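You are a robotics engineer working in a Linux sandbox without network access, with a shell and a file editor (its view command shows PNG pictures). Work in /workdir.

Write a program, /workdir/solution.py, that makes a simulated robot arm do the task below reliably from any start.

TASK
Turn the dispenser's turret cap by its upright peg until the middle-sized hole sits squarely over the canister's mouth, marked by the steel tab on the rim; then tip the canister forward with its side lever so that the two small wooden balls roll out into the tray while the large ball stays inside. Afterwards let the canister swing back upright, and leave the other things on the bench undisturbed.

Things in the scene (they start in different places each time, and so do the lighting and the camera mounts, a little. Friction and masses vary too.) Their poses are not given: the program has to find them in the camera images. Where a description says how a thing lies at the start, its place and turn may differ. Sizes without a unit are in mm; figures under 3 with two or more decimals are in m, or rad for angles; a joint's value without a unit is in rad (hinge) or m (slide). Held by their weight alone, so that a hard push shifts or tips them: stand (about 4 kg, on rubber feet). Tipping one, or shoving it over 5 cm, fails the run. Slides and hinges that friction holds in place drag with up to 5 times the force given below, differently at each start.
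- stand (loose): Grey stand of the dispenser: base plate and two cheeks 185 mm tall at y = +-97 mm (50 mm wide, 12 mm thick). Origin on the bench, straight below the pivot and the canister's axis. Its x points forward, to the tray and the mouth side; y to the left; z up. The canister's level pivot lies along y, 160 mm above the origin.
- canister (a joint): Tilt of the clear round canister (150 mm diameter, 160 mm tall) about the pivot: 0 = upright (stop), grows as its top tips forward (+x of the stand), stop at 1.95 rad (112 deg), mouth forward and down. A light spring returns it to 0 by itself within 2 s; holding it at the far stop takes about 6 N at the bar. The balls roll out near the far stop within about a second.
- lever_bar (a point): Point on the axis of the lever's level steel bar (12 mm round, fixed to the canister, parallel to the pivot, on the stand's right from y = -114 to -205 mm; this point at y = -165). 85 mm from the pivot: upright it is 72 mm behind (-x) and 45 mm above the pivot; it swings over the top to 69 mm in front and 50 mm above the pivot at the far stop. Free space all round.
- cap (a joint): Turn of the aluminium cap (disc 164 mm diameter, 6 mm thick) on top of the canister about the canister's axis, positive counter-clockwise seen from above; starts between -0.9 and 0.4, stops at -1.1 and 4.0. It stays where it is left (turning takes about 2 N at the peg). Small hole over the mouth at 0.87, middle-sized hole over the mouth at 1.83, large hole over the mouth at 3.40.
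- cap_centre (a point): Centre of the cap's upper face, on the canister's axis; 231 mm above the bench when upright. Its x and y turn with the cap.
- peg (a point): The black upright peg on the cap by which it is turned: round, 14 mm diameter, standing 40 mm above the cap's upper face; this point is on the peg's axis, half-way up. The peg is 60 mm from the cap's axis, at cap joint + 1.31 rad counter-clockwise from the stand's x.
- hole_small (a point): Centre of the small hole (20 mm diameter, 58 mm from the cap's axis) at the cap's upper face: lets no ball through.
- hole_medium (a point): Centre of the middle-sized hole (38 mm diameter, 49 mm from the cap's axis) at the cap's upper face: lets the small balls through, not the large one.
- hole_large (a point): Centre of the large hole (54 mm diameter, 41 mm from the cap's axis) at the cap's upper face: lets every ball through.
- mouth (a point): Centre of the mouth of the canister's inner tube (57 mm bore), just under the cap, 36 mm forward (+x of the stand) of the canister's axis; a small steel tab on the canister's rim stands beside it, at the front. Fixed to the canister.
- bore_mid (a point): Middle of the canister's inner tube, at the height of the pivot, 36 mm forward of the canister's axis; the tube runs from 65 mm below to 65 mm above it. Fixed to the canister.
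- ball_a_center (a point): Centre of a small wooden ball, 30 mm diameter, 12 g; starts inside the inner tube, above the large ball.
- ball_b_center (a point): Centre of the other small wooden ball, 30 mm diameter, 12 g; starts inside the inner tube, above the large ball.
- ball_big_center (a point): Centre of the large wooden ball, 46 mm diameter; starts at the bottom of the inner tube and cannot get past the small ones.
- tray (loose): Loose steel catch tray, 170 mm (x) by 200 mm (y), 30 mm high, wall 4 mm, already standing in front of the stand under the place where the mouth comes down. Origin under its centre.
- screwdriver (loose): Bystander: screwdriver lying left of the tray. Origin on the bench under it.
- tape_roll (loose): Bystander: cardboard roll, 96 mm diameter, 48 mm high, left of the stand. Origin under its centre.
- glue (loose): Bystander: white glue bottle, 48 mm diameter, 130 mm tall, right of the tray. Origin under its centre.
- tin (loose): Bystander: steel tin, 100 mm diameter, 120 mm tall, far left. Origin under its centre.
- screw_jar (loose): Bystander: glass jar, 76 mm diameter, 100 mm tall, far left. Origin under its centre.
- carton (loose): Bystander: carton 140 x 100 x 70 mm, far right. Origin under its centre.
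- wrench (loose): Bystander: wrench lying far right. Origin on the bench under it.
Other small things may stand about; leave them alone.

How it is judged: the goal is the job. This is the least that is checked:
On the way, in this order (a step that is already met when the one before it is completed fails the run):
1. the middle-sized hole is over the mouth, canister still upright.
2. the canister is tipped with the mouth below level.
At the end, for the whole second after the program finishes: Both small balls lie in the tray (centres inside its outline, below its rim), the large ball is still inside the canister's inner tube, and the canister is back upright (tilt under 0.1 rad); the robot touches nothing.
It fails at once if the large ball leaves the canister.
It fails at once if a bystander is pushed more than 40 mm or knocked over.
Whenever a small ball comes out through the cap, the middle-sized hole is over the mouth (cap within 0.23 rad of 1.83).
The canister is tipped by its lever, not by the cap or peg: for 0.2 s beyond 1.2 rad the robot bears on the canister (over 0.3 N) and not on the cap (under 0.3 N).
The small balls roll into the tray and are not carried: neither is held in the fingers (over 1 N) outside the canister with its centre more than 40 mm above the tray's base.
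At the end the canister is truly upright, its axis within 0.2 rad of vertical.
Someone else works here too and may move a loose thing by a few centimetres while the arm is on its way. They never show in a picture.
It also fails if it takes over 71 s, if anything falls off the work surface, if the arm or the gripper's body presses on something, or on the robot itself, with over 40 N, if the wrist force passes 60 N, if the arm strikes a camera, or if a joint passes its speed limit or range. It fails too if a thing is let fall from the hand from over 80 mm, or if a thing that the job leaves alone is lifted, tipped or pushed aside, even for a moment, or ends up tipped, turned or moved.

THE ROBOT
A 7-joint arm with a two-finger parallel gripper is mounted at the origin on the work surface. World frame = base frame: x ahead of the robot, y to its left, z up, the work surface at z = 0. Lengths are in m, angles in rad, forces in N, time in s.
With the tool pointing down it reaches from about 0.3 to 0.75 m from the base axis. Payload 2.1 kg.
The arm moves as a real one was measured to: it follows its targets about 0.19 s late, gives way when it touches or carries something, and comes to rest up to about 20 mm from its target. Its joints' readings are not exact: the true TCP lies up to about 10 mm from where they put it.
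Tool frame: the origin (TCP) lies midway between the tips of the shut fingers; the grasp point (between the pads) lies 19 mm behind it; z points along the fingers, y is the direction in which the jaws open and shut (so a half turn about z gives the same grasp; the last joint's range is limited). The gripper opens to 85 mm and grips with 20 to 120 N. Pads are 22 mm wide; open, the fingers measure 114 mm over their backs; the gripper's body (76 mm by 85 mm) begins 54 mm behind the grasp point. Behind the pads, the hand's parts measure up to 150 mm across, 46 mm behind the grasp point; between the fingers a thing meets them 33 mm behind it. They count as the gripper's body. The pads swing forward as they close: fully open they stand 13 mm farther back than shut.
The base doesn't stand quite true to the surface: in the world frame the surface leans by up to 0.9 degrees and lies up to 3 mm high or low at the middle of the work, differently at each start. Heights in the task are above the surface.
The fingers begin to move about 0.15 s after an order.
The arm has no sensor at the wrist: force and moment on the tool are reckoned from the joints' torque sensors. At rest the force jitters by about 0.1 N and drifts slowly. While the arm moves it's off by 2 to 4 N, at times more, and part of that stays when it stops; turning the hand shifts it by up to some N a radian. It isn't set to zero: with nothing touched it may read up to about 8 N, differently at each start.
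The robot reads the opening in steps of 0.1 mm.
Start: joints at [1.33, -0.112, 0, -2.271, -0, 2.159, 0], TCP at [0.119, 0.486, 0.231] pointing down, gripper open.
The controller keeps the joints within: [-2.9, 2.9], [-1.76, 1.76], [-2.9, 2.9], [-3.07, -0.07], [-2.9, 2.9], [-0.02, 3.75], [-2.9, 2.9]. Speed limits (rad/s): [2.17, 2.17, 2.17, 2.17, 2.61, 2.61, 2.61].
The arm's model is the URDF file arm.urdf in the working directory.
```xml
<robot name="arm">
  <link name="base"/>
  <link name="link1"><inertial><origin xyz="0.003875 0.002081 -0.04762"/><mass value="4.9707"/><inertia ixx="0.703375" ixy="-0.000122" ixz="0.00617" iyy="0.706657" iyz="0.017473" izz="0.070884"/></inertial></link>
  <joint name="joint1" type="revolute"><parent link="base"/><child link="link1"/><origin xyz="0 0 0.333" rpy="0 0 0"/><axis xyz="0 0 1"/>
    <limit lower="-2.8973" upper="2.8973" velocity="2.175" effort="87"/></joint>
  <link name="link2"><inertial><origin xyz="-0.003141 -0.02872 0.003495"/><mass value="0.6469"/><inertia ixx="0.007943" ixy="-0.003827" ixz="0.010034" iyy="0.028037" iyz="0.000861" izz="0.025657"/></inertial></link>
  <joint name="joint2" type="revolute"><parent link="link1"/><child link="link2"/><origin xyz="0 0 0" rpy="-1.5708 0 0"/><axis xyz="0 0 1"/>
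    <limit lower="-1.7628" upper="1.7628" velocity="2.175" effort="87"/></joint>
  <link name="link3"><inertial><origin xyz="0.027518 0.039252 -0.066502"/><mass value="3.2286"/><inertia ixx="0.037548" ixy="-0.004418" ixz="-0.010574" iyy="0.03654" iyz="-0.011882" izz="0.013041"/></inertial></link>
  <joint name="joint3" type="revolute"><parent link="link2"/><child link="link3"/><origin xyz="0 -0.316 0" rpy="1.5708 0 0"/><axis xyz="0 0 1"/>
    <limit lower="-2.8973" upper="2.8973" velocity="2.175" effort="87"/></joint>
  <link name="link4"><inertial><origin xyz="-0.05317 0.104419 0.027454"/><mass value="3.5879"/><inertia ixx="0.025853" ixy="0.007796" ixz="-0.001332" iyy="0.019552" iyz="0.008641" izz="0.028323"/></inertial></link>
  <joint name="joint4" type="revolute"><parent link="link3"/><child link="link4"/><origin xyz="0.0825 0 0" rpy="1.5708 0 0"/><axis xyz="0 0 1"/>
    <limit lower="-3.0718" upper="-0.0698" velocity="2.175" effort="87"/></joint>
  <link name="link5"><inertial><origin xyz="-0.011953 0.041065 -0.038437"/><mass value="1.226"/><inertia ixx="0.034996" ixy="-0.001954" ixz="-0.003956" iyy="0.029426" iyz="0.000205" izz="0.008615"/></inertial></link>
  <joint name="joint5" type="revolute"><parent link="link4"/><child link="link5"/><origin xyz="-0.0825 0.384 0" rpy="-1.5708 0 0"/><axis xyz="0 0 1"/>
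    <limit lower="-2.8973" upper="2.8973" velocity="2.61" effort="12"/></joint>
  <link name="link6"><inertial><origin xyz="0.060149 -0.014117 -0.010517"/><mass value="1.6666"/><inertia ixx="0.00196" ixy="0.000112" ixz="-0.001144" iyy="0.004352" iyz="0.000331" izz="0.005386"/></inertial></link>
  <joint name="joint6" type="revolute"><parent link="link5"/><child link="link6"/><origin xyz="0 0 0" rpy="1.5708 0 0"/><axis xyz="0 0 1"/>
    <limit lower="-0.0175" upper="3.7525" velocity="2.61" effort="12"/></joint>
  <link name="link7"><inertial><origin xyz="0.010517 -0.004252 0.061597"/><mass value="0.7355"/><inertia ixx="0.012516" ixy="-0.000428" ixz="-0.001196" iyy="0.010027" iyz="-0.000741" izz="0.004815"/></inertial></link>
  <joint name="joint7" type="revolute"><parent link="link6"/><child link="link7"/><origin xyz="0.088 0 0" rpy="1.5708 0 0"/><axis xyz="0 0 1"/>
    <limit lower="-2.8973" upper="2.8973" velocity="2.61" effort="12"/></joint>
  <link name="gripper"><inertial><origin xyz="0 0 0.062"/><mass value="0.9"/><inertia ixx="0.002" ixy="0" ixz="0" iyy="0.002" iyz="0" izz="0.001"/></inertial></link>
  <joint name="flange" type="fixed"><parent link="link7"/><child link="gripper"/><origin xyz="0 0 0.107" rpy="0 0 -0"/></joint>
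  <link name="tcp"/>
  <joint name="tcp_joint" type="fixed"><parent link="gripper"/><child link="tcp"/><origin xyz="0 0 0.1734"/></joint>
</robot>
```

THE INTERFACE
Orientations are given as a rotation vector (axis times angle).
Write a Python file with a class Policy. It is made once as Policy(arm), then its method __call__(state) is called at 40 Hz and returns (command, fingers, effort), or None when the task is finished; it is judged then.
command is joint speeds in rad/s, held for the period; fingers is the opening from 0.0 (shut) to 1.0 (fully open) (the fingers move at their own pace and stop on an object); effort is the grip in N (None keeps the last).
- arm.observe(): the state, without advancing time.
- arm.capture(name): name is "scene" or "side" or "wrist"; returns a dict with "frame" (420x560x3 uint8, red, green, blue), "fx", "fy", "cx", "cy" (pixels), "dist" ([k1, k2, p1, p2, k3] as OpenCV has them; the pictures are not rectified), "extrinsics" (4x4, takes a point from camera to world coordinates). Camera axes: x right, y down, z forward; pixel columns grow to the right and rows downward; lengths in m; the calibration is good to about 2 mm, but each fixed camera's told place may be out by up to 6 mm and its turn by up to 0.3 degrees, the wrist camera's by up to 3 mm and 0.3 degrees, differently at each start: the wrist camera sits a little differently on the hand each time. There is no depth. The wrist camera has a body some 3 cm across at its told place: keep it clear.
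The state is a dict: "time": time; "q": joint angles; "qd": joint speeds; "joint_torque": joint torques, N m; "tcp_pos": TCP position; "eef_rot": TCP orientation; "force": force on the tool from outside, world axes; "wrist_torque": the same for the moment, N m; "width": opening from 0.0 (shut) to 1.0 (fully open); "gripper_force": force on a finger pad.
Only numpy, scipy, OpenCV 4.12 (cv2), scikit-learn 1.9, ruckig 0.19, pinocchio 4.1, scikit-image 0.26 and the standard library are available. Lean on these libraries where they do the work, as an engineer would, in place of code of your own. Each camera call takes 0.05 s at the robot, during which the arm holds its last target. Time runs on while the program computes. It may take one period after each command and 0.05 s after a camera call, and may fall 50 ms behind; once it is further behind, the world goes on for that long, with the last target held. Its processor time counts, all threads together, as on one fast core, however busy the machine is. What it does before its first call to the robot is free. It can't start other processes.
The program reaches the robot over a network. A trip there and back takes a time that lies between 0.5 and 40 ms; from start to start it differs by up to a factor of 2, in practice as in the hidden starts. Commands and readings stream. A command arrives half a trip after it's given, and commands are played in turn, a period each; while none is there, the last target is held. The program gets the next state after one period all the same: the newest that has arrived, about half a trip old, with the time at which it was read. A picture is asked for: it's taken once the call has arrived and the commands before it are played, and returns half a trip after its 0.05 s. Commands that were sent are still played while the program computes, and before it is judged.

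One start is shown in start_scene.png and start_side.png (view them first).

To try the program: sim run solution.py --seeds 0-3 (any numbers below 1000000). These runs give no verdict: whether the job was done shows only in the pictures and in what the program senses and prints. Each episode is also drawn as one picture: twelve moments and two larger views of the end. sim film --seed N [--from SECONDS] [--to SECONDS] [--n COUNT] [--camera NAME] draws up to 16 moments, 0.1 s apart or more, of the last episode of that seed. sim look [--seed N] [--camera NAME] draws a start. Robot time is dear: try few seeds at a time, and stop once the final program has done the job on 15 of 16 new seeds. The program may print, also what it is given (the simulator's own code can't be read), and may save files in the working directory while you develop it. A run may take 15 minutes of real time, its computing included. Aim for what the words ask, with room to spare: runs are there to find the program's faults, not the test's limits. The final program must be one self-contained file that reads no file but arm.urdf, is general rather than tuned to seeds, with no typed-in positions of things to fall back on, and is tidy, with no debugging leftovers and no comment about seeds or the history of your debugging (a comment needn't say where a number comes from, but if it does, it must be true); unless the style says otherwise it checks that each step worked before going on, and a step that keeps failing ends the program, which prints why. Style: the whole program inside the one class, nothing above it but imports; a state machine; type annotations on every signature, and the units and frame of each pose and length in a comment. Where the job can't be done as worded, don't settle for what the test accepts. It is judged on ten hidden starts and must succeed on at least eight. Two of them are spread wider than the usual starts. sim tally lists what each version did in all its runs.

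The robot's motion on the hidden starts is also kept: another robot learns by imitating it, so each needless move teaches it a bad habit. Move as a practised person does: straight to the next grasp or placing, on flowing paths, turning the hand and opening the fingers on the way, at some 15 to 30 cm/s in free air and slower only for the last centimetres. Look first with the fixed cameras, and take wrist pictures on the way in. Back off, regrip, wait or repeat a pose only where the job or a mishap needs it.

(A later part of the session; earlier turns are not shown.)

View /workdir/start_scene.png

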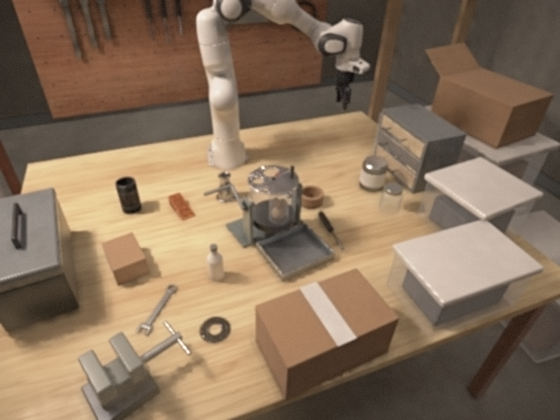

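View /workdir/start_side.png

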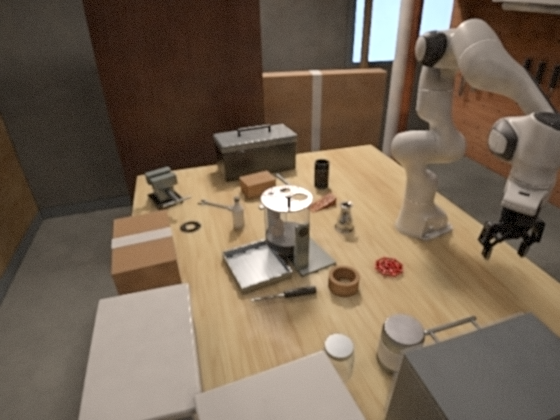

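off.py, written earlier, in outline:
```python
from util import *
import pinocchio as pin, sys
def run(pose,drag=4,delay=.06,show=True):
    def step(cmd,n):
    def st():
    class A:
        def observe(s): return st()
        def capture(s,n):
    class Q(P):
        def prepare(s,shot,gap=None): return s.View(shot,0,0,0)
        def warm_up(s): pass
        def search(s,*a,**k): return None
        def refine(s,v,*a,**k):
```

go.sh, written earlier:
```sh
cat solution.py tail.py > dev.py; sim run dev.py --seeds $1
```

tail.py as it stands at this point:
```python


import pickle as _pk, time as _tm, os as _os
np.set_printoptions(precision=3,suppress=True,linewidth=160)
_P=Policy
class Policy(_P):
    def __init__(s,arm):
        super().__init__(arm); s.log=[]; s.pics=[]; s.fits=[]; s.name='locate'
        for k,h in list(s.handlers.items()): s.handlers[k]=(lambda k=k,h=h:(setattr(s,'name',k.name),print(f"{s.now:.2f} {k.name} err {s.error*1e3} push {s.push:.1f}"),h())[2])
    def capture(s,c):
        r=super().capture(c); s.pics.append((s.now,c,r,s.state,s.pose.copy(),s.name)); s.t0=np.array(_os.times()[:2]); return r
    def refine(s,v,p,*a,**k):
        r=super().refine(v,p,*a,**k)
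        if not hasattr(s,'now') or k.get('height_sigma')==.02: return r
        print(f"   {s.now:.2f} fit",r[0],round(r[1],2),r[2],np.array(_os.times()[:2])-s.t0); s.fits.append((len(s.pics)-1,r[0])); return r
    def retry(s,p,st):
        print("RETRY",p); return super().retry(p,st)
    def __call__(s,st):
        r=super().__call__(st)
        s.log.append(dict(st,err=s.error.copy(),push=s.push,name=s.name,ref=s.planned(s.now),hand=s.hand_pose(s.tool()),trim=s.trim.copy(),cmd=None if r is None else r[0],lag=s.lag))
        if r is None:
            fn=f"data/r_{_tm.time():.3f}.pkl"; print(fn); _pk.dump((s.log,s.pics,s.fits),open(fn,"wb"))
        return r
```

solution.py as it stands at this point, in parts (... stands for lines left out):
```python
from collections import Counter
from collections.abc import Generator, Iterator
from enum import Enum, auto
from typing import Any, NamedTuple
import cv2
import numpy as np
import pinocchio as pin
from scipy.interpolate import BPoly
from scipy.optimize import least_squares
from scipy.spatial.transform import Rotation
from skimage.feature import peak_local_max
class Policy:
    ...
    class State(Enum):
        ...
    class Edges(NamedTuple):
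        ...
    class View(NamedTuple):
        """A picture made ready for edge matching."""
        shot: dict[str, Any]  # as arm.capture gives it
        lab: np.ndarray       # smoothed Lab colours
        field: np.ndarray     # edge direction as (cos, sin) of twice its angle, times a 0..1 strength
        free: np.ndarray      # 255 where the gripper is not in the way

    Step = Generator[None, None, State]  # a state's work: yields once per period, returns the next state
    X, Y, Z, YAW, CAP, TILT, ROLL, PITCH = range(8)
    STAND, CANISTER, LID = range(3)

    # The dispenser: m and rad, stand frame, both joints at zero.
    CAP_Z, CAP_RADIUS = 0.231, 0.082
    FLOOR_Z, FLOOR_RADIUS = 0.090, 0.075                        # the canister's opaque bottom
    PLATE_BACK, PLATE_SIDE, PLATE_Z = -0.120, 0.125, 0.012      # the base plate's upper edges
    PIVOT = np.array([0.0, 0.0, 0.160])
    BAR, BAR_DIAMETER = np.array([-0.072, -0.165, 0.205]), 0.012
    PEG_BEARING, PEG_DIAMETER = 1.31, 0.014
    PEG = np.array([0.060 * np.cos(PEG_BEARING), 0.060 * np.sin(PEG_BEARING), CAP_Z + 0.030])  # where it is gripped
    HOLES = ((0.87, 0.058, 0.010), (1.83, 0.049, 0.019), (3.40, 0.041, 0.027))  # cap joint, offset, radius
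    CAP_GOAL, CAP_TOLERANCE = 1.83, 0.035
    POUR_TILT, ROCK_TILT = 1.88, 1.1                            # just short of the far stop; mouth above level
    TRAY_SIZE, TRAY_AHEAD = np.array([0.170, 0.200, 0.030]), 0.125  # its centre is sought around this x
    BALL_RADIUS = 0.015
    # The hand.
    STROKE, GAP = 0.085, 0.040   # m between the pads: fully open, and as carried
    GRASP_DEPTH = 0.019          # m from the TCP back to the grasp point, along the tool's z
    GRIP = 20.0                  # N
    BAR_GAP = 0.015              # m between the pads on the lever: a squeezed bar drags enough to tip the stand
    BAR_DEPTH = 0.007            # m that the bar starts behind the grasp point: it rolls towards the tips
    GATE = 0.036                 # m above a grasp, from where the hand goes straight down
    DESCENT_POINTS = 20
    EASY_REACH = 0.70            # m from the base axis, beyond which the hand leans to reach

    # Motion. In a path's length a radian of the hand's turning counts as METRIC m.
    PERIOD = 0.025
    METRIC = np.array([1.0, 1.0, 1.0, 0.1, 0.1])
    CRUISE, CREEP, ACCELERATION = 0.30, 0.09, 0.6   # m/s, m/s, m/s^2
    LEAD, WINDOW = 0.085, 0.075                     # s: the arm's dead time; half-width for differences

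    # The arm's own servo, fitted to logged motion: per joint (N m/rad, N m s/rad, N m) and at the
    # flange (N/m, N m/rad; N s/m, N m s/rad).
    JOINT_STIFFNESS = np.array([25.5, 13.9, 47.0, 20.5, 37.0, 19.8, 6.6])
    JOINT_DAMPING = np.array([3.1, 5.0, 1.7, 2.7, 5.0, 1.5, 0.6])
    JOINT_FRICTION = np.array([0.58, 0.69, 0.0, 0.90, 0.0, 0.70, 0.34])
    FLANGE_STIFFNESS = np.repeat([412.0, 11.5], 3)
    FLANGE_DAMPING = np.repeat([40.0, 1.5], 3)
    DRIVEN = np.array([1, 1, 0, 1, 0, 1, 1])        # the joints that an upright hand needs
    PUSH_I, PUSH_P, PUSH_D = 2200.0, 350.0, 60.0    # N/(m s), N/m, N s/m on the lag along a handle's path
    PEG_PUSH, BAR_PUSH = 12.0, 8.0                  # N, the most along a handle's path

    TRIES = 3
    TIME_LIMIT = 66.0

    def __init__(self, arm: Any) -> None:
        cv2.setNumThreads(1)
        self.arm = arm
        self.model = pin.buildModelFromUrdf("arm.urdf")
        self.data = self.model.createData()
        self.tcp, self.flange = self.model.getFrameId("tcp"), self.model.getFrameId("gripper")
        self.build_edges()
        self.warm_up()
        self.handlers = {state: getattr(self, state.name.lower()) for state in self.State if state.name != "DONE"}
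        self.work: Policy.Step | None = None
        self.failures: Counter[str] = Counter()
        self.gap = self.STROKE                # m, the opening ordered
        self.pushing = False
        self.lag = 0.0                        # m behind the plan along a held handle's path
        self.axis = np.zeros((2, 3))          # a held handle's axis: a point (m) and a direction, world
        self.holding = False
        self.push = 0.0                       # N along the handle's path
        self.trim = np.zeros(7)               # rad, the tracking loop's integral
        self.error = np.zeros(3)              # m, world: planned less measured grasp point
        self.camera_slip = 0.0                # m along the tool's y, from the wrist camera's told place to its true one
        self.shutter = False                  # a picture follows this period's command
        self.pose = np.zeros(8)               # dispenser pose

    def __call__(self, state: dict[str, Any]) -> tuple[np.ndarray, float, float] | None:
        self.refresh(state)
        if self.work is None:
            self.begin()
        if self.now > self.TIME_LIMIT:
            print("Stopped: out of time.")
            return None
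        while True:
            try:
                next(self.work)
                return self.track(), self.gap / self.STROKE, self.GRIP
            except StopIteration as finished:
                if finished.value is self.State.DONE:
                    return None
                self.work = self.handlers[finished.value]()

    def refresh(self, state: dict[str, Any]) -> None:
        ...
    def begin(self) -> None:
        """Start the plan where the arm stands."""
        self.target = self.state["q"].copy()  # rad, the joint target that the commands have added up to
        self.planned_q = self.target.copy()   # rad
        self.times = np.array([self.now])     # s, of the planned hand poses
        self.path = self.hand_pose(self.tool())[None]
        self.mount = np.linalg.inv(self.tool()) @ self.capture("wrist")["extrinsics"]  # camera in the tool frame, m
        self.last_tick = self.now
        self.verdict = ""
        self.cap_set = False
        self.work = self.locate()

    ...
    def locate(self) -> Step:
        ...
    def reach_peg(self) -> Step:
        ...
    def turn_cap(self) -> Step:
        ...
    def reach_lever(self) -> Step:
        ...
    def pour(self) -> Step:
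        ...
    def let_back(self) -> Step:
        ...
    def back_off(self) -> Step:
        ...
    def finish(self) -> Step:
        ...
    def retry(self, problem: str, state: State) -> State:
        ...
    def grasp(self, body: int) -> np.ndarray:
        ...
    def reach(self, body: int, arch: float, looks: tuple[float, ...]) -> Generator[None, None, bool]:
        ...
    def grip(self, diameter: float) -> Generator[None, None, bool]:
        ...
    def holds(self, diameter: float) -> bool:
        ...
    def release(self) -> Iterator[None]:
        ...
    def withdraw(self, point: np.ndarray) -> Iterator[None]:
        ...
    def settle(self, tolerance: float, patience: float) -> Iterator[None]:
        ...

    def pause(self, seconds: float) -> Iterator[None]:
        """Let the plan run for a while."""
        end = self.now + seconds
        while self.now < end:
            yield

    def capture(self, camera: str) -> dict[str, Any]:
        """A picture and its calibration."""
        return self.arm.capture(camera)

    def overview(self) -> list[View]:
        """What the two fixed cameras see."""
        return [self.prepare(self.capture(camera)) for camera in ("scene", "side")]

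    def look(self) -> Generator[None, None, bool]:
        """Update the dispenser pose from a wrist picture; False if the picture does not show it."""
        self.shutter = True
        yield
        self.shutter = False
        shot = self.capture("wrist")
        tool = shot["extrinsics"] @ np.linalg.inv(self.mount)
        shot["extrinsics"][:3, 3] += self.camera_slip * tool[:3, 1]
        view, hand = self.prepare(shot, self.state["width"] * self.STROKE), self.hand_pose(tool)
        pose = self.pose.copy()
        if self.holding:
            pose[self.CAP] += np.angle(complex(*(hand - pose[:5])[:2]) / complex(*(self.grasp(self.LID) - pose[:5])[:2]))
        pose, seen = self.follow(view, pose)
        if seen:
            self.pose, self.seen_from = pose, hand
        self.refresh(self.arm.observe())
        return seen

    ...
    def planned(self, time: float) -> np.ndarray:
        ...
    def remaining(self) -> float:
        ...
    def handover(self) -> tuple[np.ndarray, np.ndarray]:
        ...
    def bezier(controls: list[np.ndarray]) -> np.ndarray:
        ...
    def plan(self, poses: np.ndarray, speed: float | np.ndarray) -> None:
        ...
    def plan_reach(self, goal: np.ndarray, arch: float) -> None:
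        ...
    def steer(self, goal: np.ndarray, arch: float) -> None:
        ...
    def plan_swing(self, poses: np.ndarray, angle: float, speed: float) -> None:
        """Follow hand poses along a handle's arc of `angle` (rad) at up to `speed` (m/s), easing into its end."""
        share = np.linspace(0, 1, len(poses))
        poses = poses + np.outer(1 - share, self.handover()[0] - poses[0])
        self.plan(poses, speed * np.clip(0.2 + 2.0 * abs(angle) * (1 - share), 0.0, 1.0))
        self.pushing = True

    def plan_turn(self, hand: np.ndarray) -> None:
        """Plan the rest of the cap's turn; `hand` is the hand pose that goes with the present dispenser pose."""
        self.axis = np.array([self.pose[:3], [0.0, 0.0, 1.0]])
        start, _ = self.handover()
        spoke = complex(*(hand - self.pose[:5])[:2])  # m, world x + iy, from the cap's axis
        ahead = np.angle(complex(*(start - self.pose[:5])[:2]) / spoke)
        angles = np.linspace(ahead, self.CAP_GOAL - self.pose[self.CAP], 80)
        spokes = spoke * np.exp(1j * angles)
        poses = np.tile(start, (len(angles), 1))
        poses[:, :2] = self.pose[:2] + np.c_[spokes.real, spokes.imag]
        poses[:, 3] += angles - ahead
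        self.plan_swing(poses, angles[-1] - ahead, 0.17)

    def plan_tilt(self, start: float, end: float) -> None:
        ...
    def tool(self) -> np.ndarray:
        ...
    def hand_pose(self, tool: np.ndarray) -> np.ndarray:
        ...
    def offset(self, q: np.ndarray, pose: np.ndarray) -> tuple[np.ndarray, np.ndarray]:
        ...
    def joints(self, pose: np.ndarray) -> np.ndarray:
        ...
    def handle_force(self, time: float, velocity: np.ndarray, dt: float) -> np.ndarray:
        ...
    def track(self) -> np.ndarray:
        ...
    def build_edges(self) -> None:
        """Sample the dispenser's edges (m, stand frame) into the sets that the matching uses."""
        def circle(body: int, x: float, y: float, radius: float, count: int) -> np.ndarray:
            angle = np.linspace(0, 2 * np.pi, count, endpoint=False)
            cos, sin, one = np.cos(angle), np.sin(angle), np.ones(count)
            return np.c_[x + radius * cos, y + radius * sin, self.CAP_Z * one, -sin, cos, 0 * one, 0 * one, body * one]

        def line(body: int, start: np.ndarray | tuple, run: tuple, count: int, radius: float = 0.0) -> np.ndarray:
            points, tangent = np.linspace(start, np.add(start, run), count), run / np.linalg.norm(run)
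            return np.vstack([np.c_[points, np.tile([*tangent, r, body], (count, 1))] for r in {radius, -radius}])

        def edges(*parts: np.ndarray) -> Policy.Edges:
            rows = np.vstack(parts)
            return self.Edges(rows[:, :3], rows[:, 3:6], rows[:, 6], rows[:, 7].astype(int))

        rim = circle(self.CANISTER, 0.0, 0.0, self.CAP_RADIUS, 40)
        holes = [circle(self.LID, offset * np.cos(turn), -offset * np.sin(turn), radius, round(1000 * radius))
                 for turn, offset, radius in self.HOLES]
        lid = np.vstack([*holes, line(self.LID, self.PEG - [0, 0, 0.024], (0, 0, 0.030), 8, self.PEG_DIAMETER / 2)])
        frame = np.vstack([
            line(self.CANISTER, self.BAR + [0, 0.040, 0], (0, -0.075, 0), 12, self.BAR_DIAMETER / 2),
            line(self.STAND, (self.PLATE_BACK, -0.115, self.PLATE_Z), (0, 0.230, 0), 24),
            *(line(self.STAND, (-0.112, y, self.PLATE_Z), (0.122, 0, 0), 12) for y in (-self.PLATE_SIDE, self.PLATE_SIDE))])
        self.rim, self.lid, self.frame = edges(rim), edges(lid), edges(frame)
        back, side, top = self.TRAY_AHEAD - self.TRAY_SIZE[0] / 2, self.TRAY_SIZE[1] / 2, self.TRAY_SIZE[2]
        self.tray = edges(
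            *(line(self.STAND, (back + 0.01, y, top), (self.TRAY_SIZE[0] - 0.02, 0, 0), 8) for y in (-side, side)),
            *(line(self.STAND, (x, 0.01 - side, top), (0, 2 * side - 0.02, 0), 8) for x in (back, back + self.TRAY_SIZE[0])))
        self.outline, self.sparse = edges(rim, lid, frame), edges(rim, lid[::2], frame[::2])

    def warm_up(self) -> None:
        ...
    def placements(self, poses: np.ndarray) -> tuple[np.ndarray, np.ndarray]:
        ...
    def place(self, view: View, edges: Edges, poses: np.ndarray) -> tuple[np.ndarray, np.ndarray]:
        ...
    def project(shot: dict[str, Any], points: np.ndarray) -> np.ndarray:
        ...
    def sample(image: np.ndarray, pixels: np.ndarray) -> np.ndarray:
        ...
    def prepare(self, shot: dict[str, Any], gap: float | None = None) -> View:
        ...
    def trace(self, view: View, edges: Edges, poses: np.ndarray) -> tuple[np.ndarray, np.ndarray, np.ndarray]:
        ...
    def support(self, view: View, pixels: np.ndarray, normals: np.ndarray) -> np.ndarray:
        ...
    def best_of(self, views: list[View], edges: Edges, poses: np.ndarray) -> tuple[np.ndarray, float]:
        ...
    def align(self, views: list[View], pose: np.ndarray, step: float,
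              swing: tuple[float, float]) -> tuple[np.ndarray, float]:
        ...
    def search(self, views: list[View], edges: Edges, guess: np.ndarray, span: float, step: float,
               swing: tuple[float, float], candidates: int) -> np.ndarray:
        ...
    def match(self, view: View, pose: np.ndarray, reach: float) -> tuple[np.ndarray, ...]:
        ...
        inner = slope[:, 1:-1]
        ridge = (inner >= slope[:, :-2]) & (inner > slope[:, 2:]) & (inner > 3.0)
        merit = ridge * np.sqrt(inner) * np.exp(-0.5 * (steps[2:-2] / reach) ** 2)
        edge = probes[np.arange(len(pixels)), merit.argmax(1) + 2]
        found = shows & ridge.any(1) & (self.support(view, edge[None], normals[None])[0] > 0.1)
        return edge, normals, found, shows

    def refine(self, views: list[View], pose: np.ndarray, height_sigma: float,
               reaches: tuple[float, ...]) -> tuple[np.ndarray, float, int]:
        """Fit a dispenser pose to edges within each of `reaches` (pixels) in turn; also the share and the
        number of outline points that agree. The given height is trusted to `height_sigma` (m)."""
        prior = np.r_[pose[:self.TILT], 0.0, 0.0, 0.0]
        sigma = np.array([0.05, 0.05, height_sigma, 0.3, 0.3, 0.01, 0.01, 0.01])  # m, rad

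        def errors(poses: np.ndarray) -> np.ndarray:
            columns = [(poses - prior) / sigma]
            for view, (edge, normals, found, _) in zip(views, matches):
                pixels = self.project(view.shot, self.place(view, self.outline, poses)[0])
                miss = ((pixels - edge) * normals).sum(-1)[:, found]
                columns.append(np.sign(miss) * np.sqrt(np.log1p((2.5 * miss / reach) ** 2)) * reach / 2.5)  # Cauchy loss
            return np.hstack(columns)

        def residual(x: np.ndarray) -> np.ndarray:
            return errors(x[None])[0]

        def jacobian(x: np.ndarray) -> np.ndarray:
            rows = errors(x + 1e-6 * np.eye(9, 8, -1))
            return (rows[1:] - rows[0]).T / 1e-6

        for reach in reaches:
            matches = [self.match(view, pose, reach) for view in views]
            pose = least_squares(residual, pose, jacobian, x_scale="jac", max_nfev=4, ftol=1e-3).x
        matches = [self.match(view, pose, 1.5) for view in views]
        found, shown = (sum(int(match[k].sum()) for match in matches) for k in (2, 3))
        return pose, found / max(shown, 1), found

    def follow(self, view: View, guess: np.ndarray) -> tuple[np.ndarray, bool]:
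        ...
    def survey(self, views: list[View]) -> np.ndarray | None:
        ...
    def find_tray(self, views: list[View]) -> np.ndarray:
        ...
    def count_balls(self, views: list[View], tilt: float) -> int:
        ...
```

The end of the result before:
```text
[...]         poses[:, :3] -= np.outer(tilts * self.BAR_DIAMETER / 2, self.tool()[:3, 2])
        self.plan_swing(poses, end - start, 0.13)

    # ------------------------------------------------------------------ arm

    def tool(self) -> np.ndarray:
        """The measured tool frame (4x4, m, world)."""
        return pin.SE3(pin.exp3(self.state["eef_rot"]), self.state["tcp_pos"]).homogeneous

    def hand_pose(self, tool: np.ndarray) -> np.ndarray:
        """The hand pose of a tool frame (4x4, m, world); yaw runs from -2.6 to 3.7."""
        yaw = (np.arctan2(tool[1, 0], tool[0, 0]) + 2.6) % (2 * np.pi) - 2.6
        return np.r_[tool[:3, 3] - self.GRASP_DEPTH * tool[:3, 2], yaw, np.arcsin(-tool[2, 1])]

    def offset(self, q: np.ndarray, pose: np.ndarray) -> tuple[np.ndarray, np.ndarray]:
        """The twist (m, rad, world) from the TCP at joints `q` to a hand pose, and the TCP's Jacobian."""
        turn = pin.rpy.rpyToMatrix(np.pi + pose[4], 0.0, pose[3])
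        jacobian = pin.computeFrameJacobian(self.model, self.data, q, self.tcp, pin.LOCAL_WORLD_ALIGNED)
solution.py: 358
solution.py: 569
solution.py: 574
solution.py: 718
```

```bash
cd /workdir; python - <<'E'
s=open('solution.py').read()
def rep(a,b):
    global s
    assert s.count(a)==1,a
    s=s.replace(a,b)
rep('''    def capture(self, camera: str) -> dict[str, Any]:
        """A picture and its calibration."""
        return self.arm.capture(camera)

''','')
s=s.replace("self.capture(","self.arm.capture(")
rep("[0.58, 0.69, 0.0, 0.90, 0.0, 0.70, 0.34]","[0.58, 0.69, 0.71, 0.90, 1.37, 0.70, 0.34]")
rep("    X, Y, Z, YAW, CAP, TILT, ROLL, PITCH = range(8)\n    STAND, CANISTER, LID = range(3)\n",
"    X, Y, Z, YAW, CAP, TILT, ROLL, PITCH = range(8)  # places in a dispenser pose\n    STAND, CANISTER, LID = range(3)                  # its rigid bodies; LID is the cap with its peg\n")
rep("    DESCENT_POINTS = 20\n","    DESCENT_POINTS = 20          # poses on the way down from the gate\n")
rep("    PERIOD = 0.025\n","    PERIOD = 0.025                                  # s\n")
rep("    TIME_LIMIT = 66.0\n","    TIME_LIMIT = 66.0  # s\n")
a=s.index("        self.handlers ="); b=s.index("    def __call__")
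s=s[:a]+'''
        self.handlers = {
            self.State.LOCATE: self.locate, self.State.REACH_PEG: self.reach_peg, self.State.TURN_CAP: self.turn_cap,
            self.State.REACH_LEVER: self.reach_lever, self.State.POUR: self.pour, self.State.LET_BACK: self.let_back,
            self.State.BACK_OFF: self.back_off, self.State.FINISH: self.finish}
        self.work: Policy.Step | None = None  # the running state
        self.failures: Counter[str] = Counter()
        self.verdict = ""                     # why the job was given up
        self.cap_set = False                  # the cap is done, so the handle in hand is the lever

        self.pose = np.zeros(8)               # dispenser pose
        self.seen_from = np.zeros(5)          # hand pose at the last wrist picture that fitted
        self.gripped = np.zeros(5)            # hand pose when the fingers last shut on a handle
        self.camera_slip = 0.0                # m along the tool's y, from the wrist camera's told place to its true one
        self.shutter = False                  # a picture follows this period's command

        self.gap = self.STROKE                # m, the opening ordered
        self.holding = False                  # the fingers are round a handle
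        self.pushing = False                  # and are taking it along its path
        self.axis = np.zeros((2, 3))          # that handle's axis: a point (m) and a direction, world
        self.lag = 0.0                        # m behind the plan along its path
        self.push = 0.0                       # N along its path, the lag's integral
        self.error = np.zeros(3)              # m, world: planned less measured grasp point
        self.trim = np.zeros(7)               # rad, the error's integral in free air

'''+s[b:]
rep("""        self.verdict = ""
        self.cap_set = False
        self.work = self.locate()""","        self.work = self.locate()")
rep("""        self.mount = np.linalg.inv(self.tool()) @ self.arm.capture("wrist")["extrinsics"]  # camera in the tool frame, m
""","""        self.mount = np.linalg.inv(self.tool()) @ self.arm.capture("wrist")["extrinsics"]  # camera, m, tool frame
""")
rep("""        if self.holding:
            pose[self.CAP] += np.angle(complex(*(hand - pose[:5])[:2]) / complex(*(self.grasp(self.LID) - pose[:5])[:2]))
""","""        if self.holding:  # the peg has gone round with the hand
            pose[self.CAP] += np.angle(self.spoke(hand) / self.spoke(self.grasp(self.LID)))
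""")
rep("""        spoke = complex(*(hand - self.pose[:5])[:2])  # m, world x + iy, from the cap's axis
        ahead = np.angle(complex(*(start - self.pose[:5])[:2]) / spoke)
""","""        ahead = np.angle(self.spoke(start) / self.spoke(hand))
""")
rep("spokes = spoke * np.exp","spokes = self.spoke(hand) * np.exp")
rep("    def plan_turn(",'''    def spoke(self, hand: np.ndarray) -> complex:
        """From the cap's axis to a hand pose's grasp point, as x + iy (m, world)."""
        return complex(*(hand[:2] - self.pose[:2]))

    def plan_turn(''')
rep("""            *(line(self.STAND, (-0.112, y, self.PLATE_Z), (0.122, 0, 0), 12) for y in (-self.PLATE_SIDE, self.PLATE_SIDE))])""",
"""            *(line(self.STAND, (-0.112, s * self.PLATE_SIDE, self.PLATE_Z), (0.122, 0, 0), 12) for s in (-1, 1))])""")
a=s.index("        back, side, top ="); b=s.index("        self.outline, self.sparse")
s=s[:a]+'''        length, width, top = self.TRAY_SIZE
        back, side = self.TRAY_AHEAD - length / 2, width / 2
        self.tray = edges(
            *(line(self.STAND, (back + 0.01, y, top), (length - 0.02, 0, 0), 8) for y in (-side, side)),
            *(line(self.STAND, (x, 0.01 - side, top), (0, width - 0.02, 0), 8) for x in (back, back + length)))
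'''+s[b:]
rep("""                columns.append(np.sign(miss) * np.sqrt(np.log1p((2.5 * miss / reach) ** 2)) * reach / 2.5)  # Cauchy loss""",
"""                scale = reach / 2.5  # pixels, of the Cauchy loss
                columns.append(scale * np.sign(miss) * np.sqrt(np.log1p((miss / scale) ** 2)))""")
open('solution.py','w').write(s)
s=open('tail.py').read()
a=s.index("    def capture("); b=s.index("    def refine(")
s=s[:a]+'''    def observe(s): return s.real.observe()
    def capture(s,c):
        r=s.real.capture(c); s.pics.append((s.now,c,r,s.state,s.pose.copy(),s.name)); s.t0=np.array(_os.times()[:2]); return r
'''+s[b:]
rep("super().__init__(arm); ","super().__init__(s); s.real=arm; ")
open('tail.py','w').write(s)
E
awk 'length>120{print FILENAME": "FNR}' solution.py; sed -n '490,$p' solution.py | head -130; python -c "
from off import *
run([.66,-.1,.231,.65,-.9,0,0,0],6,.08,None)" && bash go.sh 100-103
```

```text
        return np.r_[shift, pin.log3(turn @ frame.rotation.T)], jacobian

    def joints(self, pose: np.ndarray) -> np.ndarray:
        """The joint angles for a hand pose, the elbow staying in the arm's upright plane."""
        q = self.planned_q.copy()
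        for _ in range(4):
            twist, jacobian = self.offset(q, pose)
            jacobian[:, 2] = 0.0
            q += jacobian.T @ np.linalg.solve(jacobian @ jacobian.T + 1e-4 * np.eye(6), twist)
        return q

    def handle_force(self, time: float, velocity: np.ndarray, dt: float) -> np.ndarray:
        """The force (N, world) along the held handle's path at `time`; `velocity` is the hand's (m/s, world)."""
        here, ahead = (np.cross(self.axis[1], self.planned(t)[:3] - self.axis[0]) for t in (self.now, time))
        gauge = here / np.linalg.norm(here)
        if self.cap_set:  # the bar is free to slide along the pads, so only the motion across them counts
            across = self.tool()[:3, 1]
            gauge = across / np.copysign(max(abs(across @ gauge), 0.5), across @ gauge)
        planned_velocity = (self.planned(self.now + 0.02) - self.planned(self.now - 0.02))[:3] / 0.04
        limit = self.BAR_PUSH if self.cap_set else self.PEG_PUSH
        self.lag = self.error @ gauge
        self.push = np.clip(self.push + self.PUSH_I * self.lag * dt, -limit, limit)
        total = self.push + self.PUSH_P * self.lag + self.PUSH_D * (planned_velocity - velocity) @ gauge
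        return np.clip(total, -limit, limit) * ahead / np.linalg.norm(ahead)

    def track(self) -> np.ndarray:
        """Joint speeds (rad/s) that keep the soft, lagging arm on the plan.

        The target leads the plan by what inertia, damping and friction will cost. In free air an
        integral takes out the rest; on a handle only a bounded push along its path does, so that
        the arm stays soft in the directions the handle cannot go.
        """
        dt, self.last_tick = min(self.now - self.last_tick, 0.05), self.now
        time = self.now + self.LEAD + (0.025 if self.shutter else 0.0)
        before, q, after = (self.joints(self.planned(time + k * self.WINDOW)) for k in (-1, 0, 1))
        self.planned_q = q
        velocity = (after - before) / (2 * self.WINDOW)
        acceleration = (after - 2 * q + before) / self.WINDOW ** 2

        twist, jacobian = self.offset(self.state["q"], self.planned(self.now))
        self.error = twist[:3]
        force = np.zeros(3)  # N, world
        miss = np.zeros(7)   # rad
        if not self.holding:
            weight = np.array([1.0, 1.0, 1.0, 0.1, 0.1, 0.1])
            miss = np.linalg.pinv(weight[:, None] * jacobian * self.DRIVEN, 0.01) @ (weight * twist)
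            self.trim = np.clip(self.trim + 2.0 * dt * miss, -0.04, 0.04)
        elif self.pushing:
            force = self.handle_force(time, jacobian[:3] @ self.state["qd"], dt)

        flange = pin.computeFrameJacobian(self.model, self.data, q, self.flange, pin.LOCAL_WORLD_ALIGNED)
        stiffness = np.diag(self.JOINT_STIFFNESS) + flange.T * self.FLANGE_STIFFNESS @ flange
        damping = np.diag(self.JOINT_DAMPING) + flange.T * self.FLANGE_DAMPING @ flange
        torque = (pin.crba(self.model, self.data, q) @ acceleration + damping @ velocity + jacobian[:3].T @ force
                  + self.JOINT_FRICTION * np.tanh((velocity + 3.0 * miss) / 0.03))
        wanted = q + np.linalg.solve(stiffness, torque) + self.trim + 0.3 * miss
        wanted = np.clip(wanted, self.model.lowerPositionLimit + 0.03, self.model.upperPositionLimit - 0.03)
        command = (wanted - self.target) / self.PERIOD
        command /= max(1.0, np.max(np.abs(command) / (0.9 * self.model.velocityLimit)))
        self.target += command * self.PERIOD
        return command

    # ------------------------------------------------------------------ vision

    def build_edges(self) -> None:
        """Sample the dispenser's edges (m, stand frame) into the sets that the matching uses."""
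        def circle(body: int, x: float, y: float, radius: float, count: int) -> np.ndarray:
            angle = np.linspace(0, 2 * np.pi, count, endpoint=False)
            cos, sin, one = np.cos(angle), np.sin(angle), np.ones(count)
            return np.c_[x + radius * cos, y + radius * sin, self.CAP_Z * one, -sin, cos, 0 * one, 0 * one, body * one]

        def line(body: int, start: np.ndarray | tuple, run: tuple, count: int, radius: float = 0.0) -> np.ndarray:
            points, tangent = np.linspace(start, np.add(start, run), count), run / np.linalg.norm(run)
            return np.vstack([np.c_[points, np.tile([*tangent, r, body], (count, 1))] for r in {radius, -radius}])

        def edges(*parts: np.ndarray) -> Policy.Edges:
            rows = np.vstack(parts)
            return self.Edges(rows[:, :3], rows[:, 3:6], rows[:, 6], rows[:, 7].astype(int))

        rim = circle(self.CANISTER, 0.0, 0.0, self.CAP_RADIUS, 40)
        holes = [circle(self.LID, offset * np.cos(turn), -offset * np.sin(turn), radius, round(1000 * radius))
                 for turn, offset, radius in self.HOLES]
        lid = np.vstack([*holes, line(self.LID, self.PEG - [0, 0, 0.024], (0, 0, 0.030), 8, self.PEG_DIAMETER / 2)])
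        frame = np.vstack([
            line(self.CANISTER, self.BAR + [0, 0.040, 0], (0, -0.075, 0), 12, self.BAR_DIAMETER / 2),
            line(self.STAND, (self.PLATE_BACK, -0.115, self.PLATE_Z), (0, 0.230, 0), 24),
            *(line(self.STAND, (-0.112, s * self.PLATE_SIDE, self.PLATE_Z), (0.122, 0, 0), 12) for s in (-1, 1))])
        self.rim, self.lid, self.frame = edges(rim), edges(lid), edges(frame)
        length, width, top = self.TRAY_SIZE
        back, side = self.TRAY_AHEAD - length / 2, width / 2
        self.tray = edges(
            *(line(self.STAND, (back + 0.01, y, top), (length - 0.02, 0, 0), 8) for y in (-side, side)),
            *(line(self.STAND, (x, 0.01 - side, top), (0, width - 0.02, 0), 8) for x in (back, back + length)))
        self.outline, self.sparse = edges(rim, lid, frame), edges(rim, lid[::2], frame[::2])

    def warm_up(self) -> None:
        """Run the vision once on a dummy picture before the clock starts: first calls and fresh memory are slow."""
        for _ in range(2):
            np.ones(4_000_000)
        shot = {"frame": np.random.default_rng(0).integers(0, 255, (420, 560, 3), np.uint8), "dist": np.zeros(5),
                "fx": 300.0, "fy": 300.0, "cx": 280.0, "cy": 210.0, "extrinsics": np.diag([1.0, -1.0, -1.0, 1.0])}
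        views = [self.prepare(shot, self.GAP) for _ in range(4)]
        pose = self.search(views[:2], self.rim, -0.3 * np.eye(8)[self.Z], 0.27, 0.006, (1.2, np.pi), 2)
        self.refine(views[:2], pose, 0.01, (7.0,))

    def placements(self, poses: np.ndarray) -> tuple[np.ndarray, np.ndarray]:
        """Rotation and origin (m, world) of stand, canister and lid for each dispenser pose."""
        stand = Rotation.from_euler("zxy", poses[:, [self.YAW, self.ROLL, self.PITCH]]).as_matrix()
        canister = stand @ Rotation.from_euler("y", poses[:, [self.TILT]]).as_matrix()
        lid = canister @ Rotation.from_euler("z", poses[:, [self.CAP]]).as_matrix()
        origin = poses[:, :3] - stand[:, :, 2] * self.CAP_Z
        swung = origin + (stand - canister) @ self.PIVOT
        return np.stack([stand, canister, lid], 1), np.stack([origin, swung, swung], 1)

    def place(self, view: View, edges: Edges, poses: np.ndarray) -> tuple[np.ndarray, np.ndarray]:
        """Edge points (m, world) and their tangents as this view's camera sees them, for each dispenser pose."""
        turn, origin = (a[:, edges.body] for a in self.placements(poses))
        points = np.einsum("mnij,nj->mni", turn, edges.point) + origin
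        tangents = np.einsum("mnij,nj->mni", turn, edges.tangent)
        side = np.cross(tangents, points - view.shot["extrinsics"][:3, 3])
        return points + side * (edges.radius / np.linalg.norm(side, axis=-1))[..., None], tangents

    @staticmethod
    def project(shot: dict[str, Any], points: np.ndarray) -> np.ndarray:
        """The pixels of points (m, world)."""
        local = (points - shot["extrinsics"][:3, 3]) @ shot["extrinsics"][:3, :3]
        flat = local[..., :2] / np.maximum(local[..., 2:], 0.01)
        spread = np.minimum(flat[..., :1] ** 2 + flat[..., 1:] ** 2, 2.0)
        return flat * (1 + shot["dist"][0] * spread) * [shot["fx"], shot["fy"]] + [shot["cx"], shot["cy"]]

Done: both small balls are in the tray and the canister is upright.
T 13.840000000000764 max speed 0.30523612927943683 1.6830425182996347 lag rms mm 2.031800466964415 [ 1.8513 -0.0011]
seed 100: ran (17.03 s, 0.25 s of it while the program computed)
  peaks (forces smoothed over 0.04 s; joint_speed as a share of its limit): {'wrist_N': 7.65, 'joint_speed': 0.63}
  printed:
       0.00 fit [ 0.591  0.086  0.23  -0.138 -0.46   0.003 -0.005  0.003] 0.81 278 [0.19 0.  ]
    0.22 REACH_PEG err [0. 0. 0.] push 0.0
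       2.42 fit [ 0.599  0.077  0.241 -0.162 -0.403 -0.001 -0.001  0.002] 0.96 93 [0.07 0.  ]
       2.82 fit [ 0.6    0.073  0.233 -0.163 -0.415  0.001  0.01  -0.002] 0.9 142 [0.08 0.  ]
    3.84 TURN_CAP err [ 0.275  0.141 -0.671] push 0.0
       3.87 fit [ 0.597  0.076  0.234 -0.15  -0.429  0.003 -0.01   0.002] 0.82 78 [0.04 0.  ]
       5.37 fit [ 0.598  0.079  0.236 -0.13   1.288 -0.014 -0.005  0.01 ] 0.95 105 [0.04 0.  ]
       6.05 fit [ 0.597  0.08   0.236 -0.149  1.883 -0.004 -0.014  0.007] 0.93 99 [0.05 0.  ]
       6.47 fit [ 0.597  0.081  0.236 -0.146  1.818 -0.006 -0.013  0.002] 0.95 101 [0.03 0.  ]
    6.72 REACH_LEVER err [ 0.179 -1.126 -1.461] push 0.0
       7.28 fit [ 0.595  0.077  0.236 -0.144  1.836 -0.008 -0.01  -0.002] 0.73 77 [0.06 0.  ]
    RETRY could not grip the lever
    7.33 BACK_OFF err [-0.767  0.502  2.978] push 0.0
    8.65 LOCATE err [-1.198 -0.844 -0.27 ] push 0.0
       8.65 fit [ 0.592  0.087  0.233 -0.144  1.845  0.008  0.006  0.003] 0.8 272 [0.24 0.  ]
    8.84 REACH_LEVER err [-1.198 -0.844 -0.27 ] push 0.0
       9.57 fit [ 0.595  0.073  0.233 -0.145  1.779 -0.004 -0.021  0.007] 0.84 96 [0.1 0. ]
    10.79 POUR err [1.019 0.338 0.458] push 0.0
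    12.72 LET_BACK err [-0.01   1.574 -1.144] push 5.4
    14.74 FINISH err [ 0.124 -0.17   2.054] push 0.0
       15.54 fit [ 0.593  0.086  0.233 -0.145  1.857  0.011  0.002  0.004] 0.77 262 [0.24 0.01]
    Done: both small balls are in the tray and the canister is upright.
    data/r_1799217353.398.pkl
seed 101: ran (14.3 s, 0.16 s of it while the program computed)
  peaks (forces smoothed over 0.04 s; joint_speed as a share of its limit): {'wrist_N': 7.83, 'joint_speed': 0.64}
  printed:
       0.00 fit [ 0.578  0.137  0.229 -0.008 -0.43  -0.    -0.016 -0.02 ] 0.84 281 [0.23 0.  ]
    0.21 REACH_PEG err [0. 0. 0.] push 0.0
       2.26 fit [ 0.589  0.138  0.236  0.004 -0.462 -0.005 -0.001 -0.008] 0.93 97 [0.08 0.  ]
       2.67 fit [ 0.587  0.136  0.236 -0.007 -0.44  -0.002  0.01  -0.024] 0.98 156 [0.08 0.  ]
    3.67 TURN_CAP err [ 0.185  1.174 -0.769] push 0.0
       3.69 fit [ 0.586  0.136  0.235 -0.026 -0.426 -0.01   0.003 -0.021] 0.99 92 [0.04 0.  ]
       5.17 fit [ 0.586  0.139  0.236 -0.001  1.223 -0.012  0.    -0.01 ] 0.95 106 [0.04 0.  ]
       5.89 fit [ 0.586  0.139  0.235  0.002  1.846 -0.005 -0.005 -0.01 ] 0.96 101 [0.03 0.  ]
    6.14 REACH_LEVER err [-0.002  0.118 -0.299] push 0.0
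       6.67 fit [ 0.583  0.139  0.237 -0.01   1.861 -0.009 -0.007 -0.021] 0.85 92 [0.07 0.  ]
    8.04 POUR err [0.654 0.632 0.265] push 0.0
    9.97 LET_BACK err [-0.104  1.857  0.671] push 5.8
    12.00 FINISH err [ 0.179 -2.401  2.511] push 0.0
       12.80 fit [ 0.579  0.137  0.229 -0.009  1.87  -0.002 -0.018 -0.02 ] 0.89 299 [0.22 0.  ]
    Done: both small balls are in the tray and the canister is upright.
    data/r_1799217344.709.pkl
seed 102: ran (14.27 s, 0.23 s of it while the program computed)
  peaks (forces smoothed over 0.04 s; joint_speed as a share of its limit): {'wrist_N': 7.49, 'joint_speed': 0.66}
  printed:
       0.00 fit [ 0.491  0.057  0.233  0.317 -0.402  0.001 -0.003 -0.001] 0.81 263 [0.21 0.01]
    0.27 REACH_PEG err [0. 0. 0.] push 0.0
       2.17 fit [ 0.497  0.059  0.232  0.332 -0.451 -0.004  0.015 -0.017] 0.98 118 [0.07 0.  ]
       2.58 fit [ 0.496  0.058  0.231  0.286 -0.405 -0.004  0.011 -0.007] 0.94 146 [0.1 0. ]
    3.58 TURN_CAP err [ 0.119  0.751 -0.319] push 0.0
       3.60 fit [ 0.495  0.059  0.232  0.299 -0.417 -0.012  0.014 -0.013] 0.96 90 [0.05 0.01]
       5.08 fit [ 0.495  0.059  0.232  0.329  1.196 -0.004  0.009 -0.007] 0.99 109 [0.03 0.  ]
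       5.85 fit [ 0.496  0.059  0.231  0.345  1.806 -0.006  0.    -0.001] 0.97 105 [0.04 0.  ]
    6.10 REACH_LEVER err [ 0.345 -0.3   -0.266] push 0.0
       6.62 fit [ 0.494  0.058  0.231  0.316  1.835 -0.003 -0.011 -0.016] 0.93 112 [0.09 0.  ]
    8.00 POUR err [ 0.159  0.791 -0.217] push 0.0
    9.93 LET_BACK err [-0.115 -0.073 -1.787] push 5.4
    11.95 FINISH err [ 0.789 -1.379  1.692] push 0.0
       12.75 fit [ 0.49   0.06   0.233  0.311  1.877 -0.     0.003 -0.003] 0.81 264 [0.26 0.01]
    Done: both small balls are in the tray and the canister is upright.
    data/r_1799217344.714.pkl
seed 103: ran (13.98 s, 0.4 s of it while the program computed)
  peaks (forces smoothed over 0.04 s; joint_speed as a share of its limit): {'wrist_N': 7.87, 'joint_speed': 0.65}
  printed:
       0.00 fit [ 0.534 -0.004  0.224 -0.094  0.409  0.011 -0.001  0.001] 0.76 259 [0.21 0.  ]
    0.20 REACH_PEG err [0. 0. 0.] push 0.0
       2.25 fit [ 0.546 -0.002  0.238 -0.075  0.348 -0.015  0.006  0.   ] 0.93 129 [0.08 0.01]
       2.60 fit [ 0.547 -0.004  0.235 -0.084  0.36  -0.012  0.01  -0.006] 0.96 134 [0.07 0.  ]
    3.63 TURN_CAP err [ 0.198 -0.322 -0.424] push 0.0
       3.66 fit [ 0.547 -0.003  0.234 -0.084  0.364 -0.015  0.003 -0.011] 0.95 103 [0.04 0.  ]
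       4.58 fit [ 0.546 -0.004  0.234 -0.059  1.169 -0.01  -0.005 -0.01 ] 0.94 103 [0.04 0.  ]
       5.36 fit [ 0.545 -0.004  0.233 -0.086  1.857  0.007 -0.02  -0.018] 0.97 98 [0.03 0.  ]
    5.61 REACH_LEVER err [-0.422 -0.887 -1.271] push 0.0
       6.11 fit [ 0.544 -0.004  0.234 -0.083  1.842 -0.008 -0.014 -0.006] 0.91 104 [0.07 0.  ]
    7.48 POUR err [ 0.582  0.69  -0.076] push 0.0
    9.41 LET_BACK err [ 0.261  0.69  -1.411] push 5.6
    11.43 FINISH err [ 0.04  -3.215  2.306] push 0.0
       12.23 fit [ 0.535 -0.005  0.225 -0.099  1.841  0.018  0.006  0.006] 0.64 219 [0.23 0.  ]
    Done: both small balls are in the tray and the canister is upright.
    data/r_1799217342.393.pkl
seed 100 drawn, picture: /workdir/pics/film_26_100.png
seed 101 drawn, picture: /workdir/pics/film_26_101.png
seed 102 drawn, picture: /workdir/pics/film_26_102.png
seed 103 drawn, picture: /workdir/pics/film_26_103.png
4 run
```

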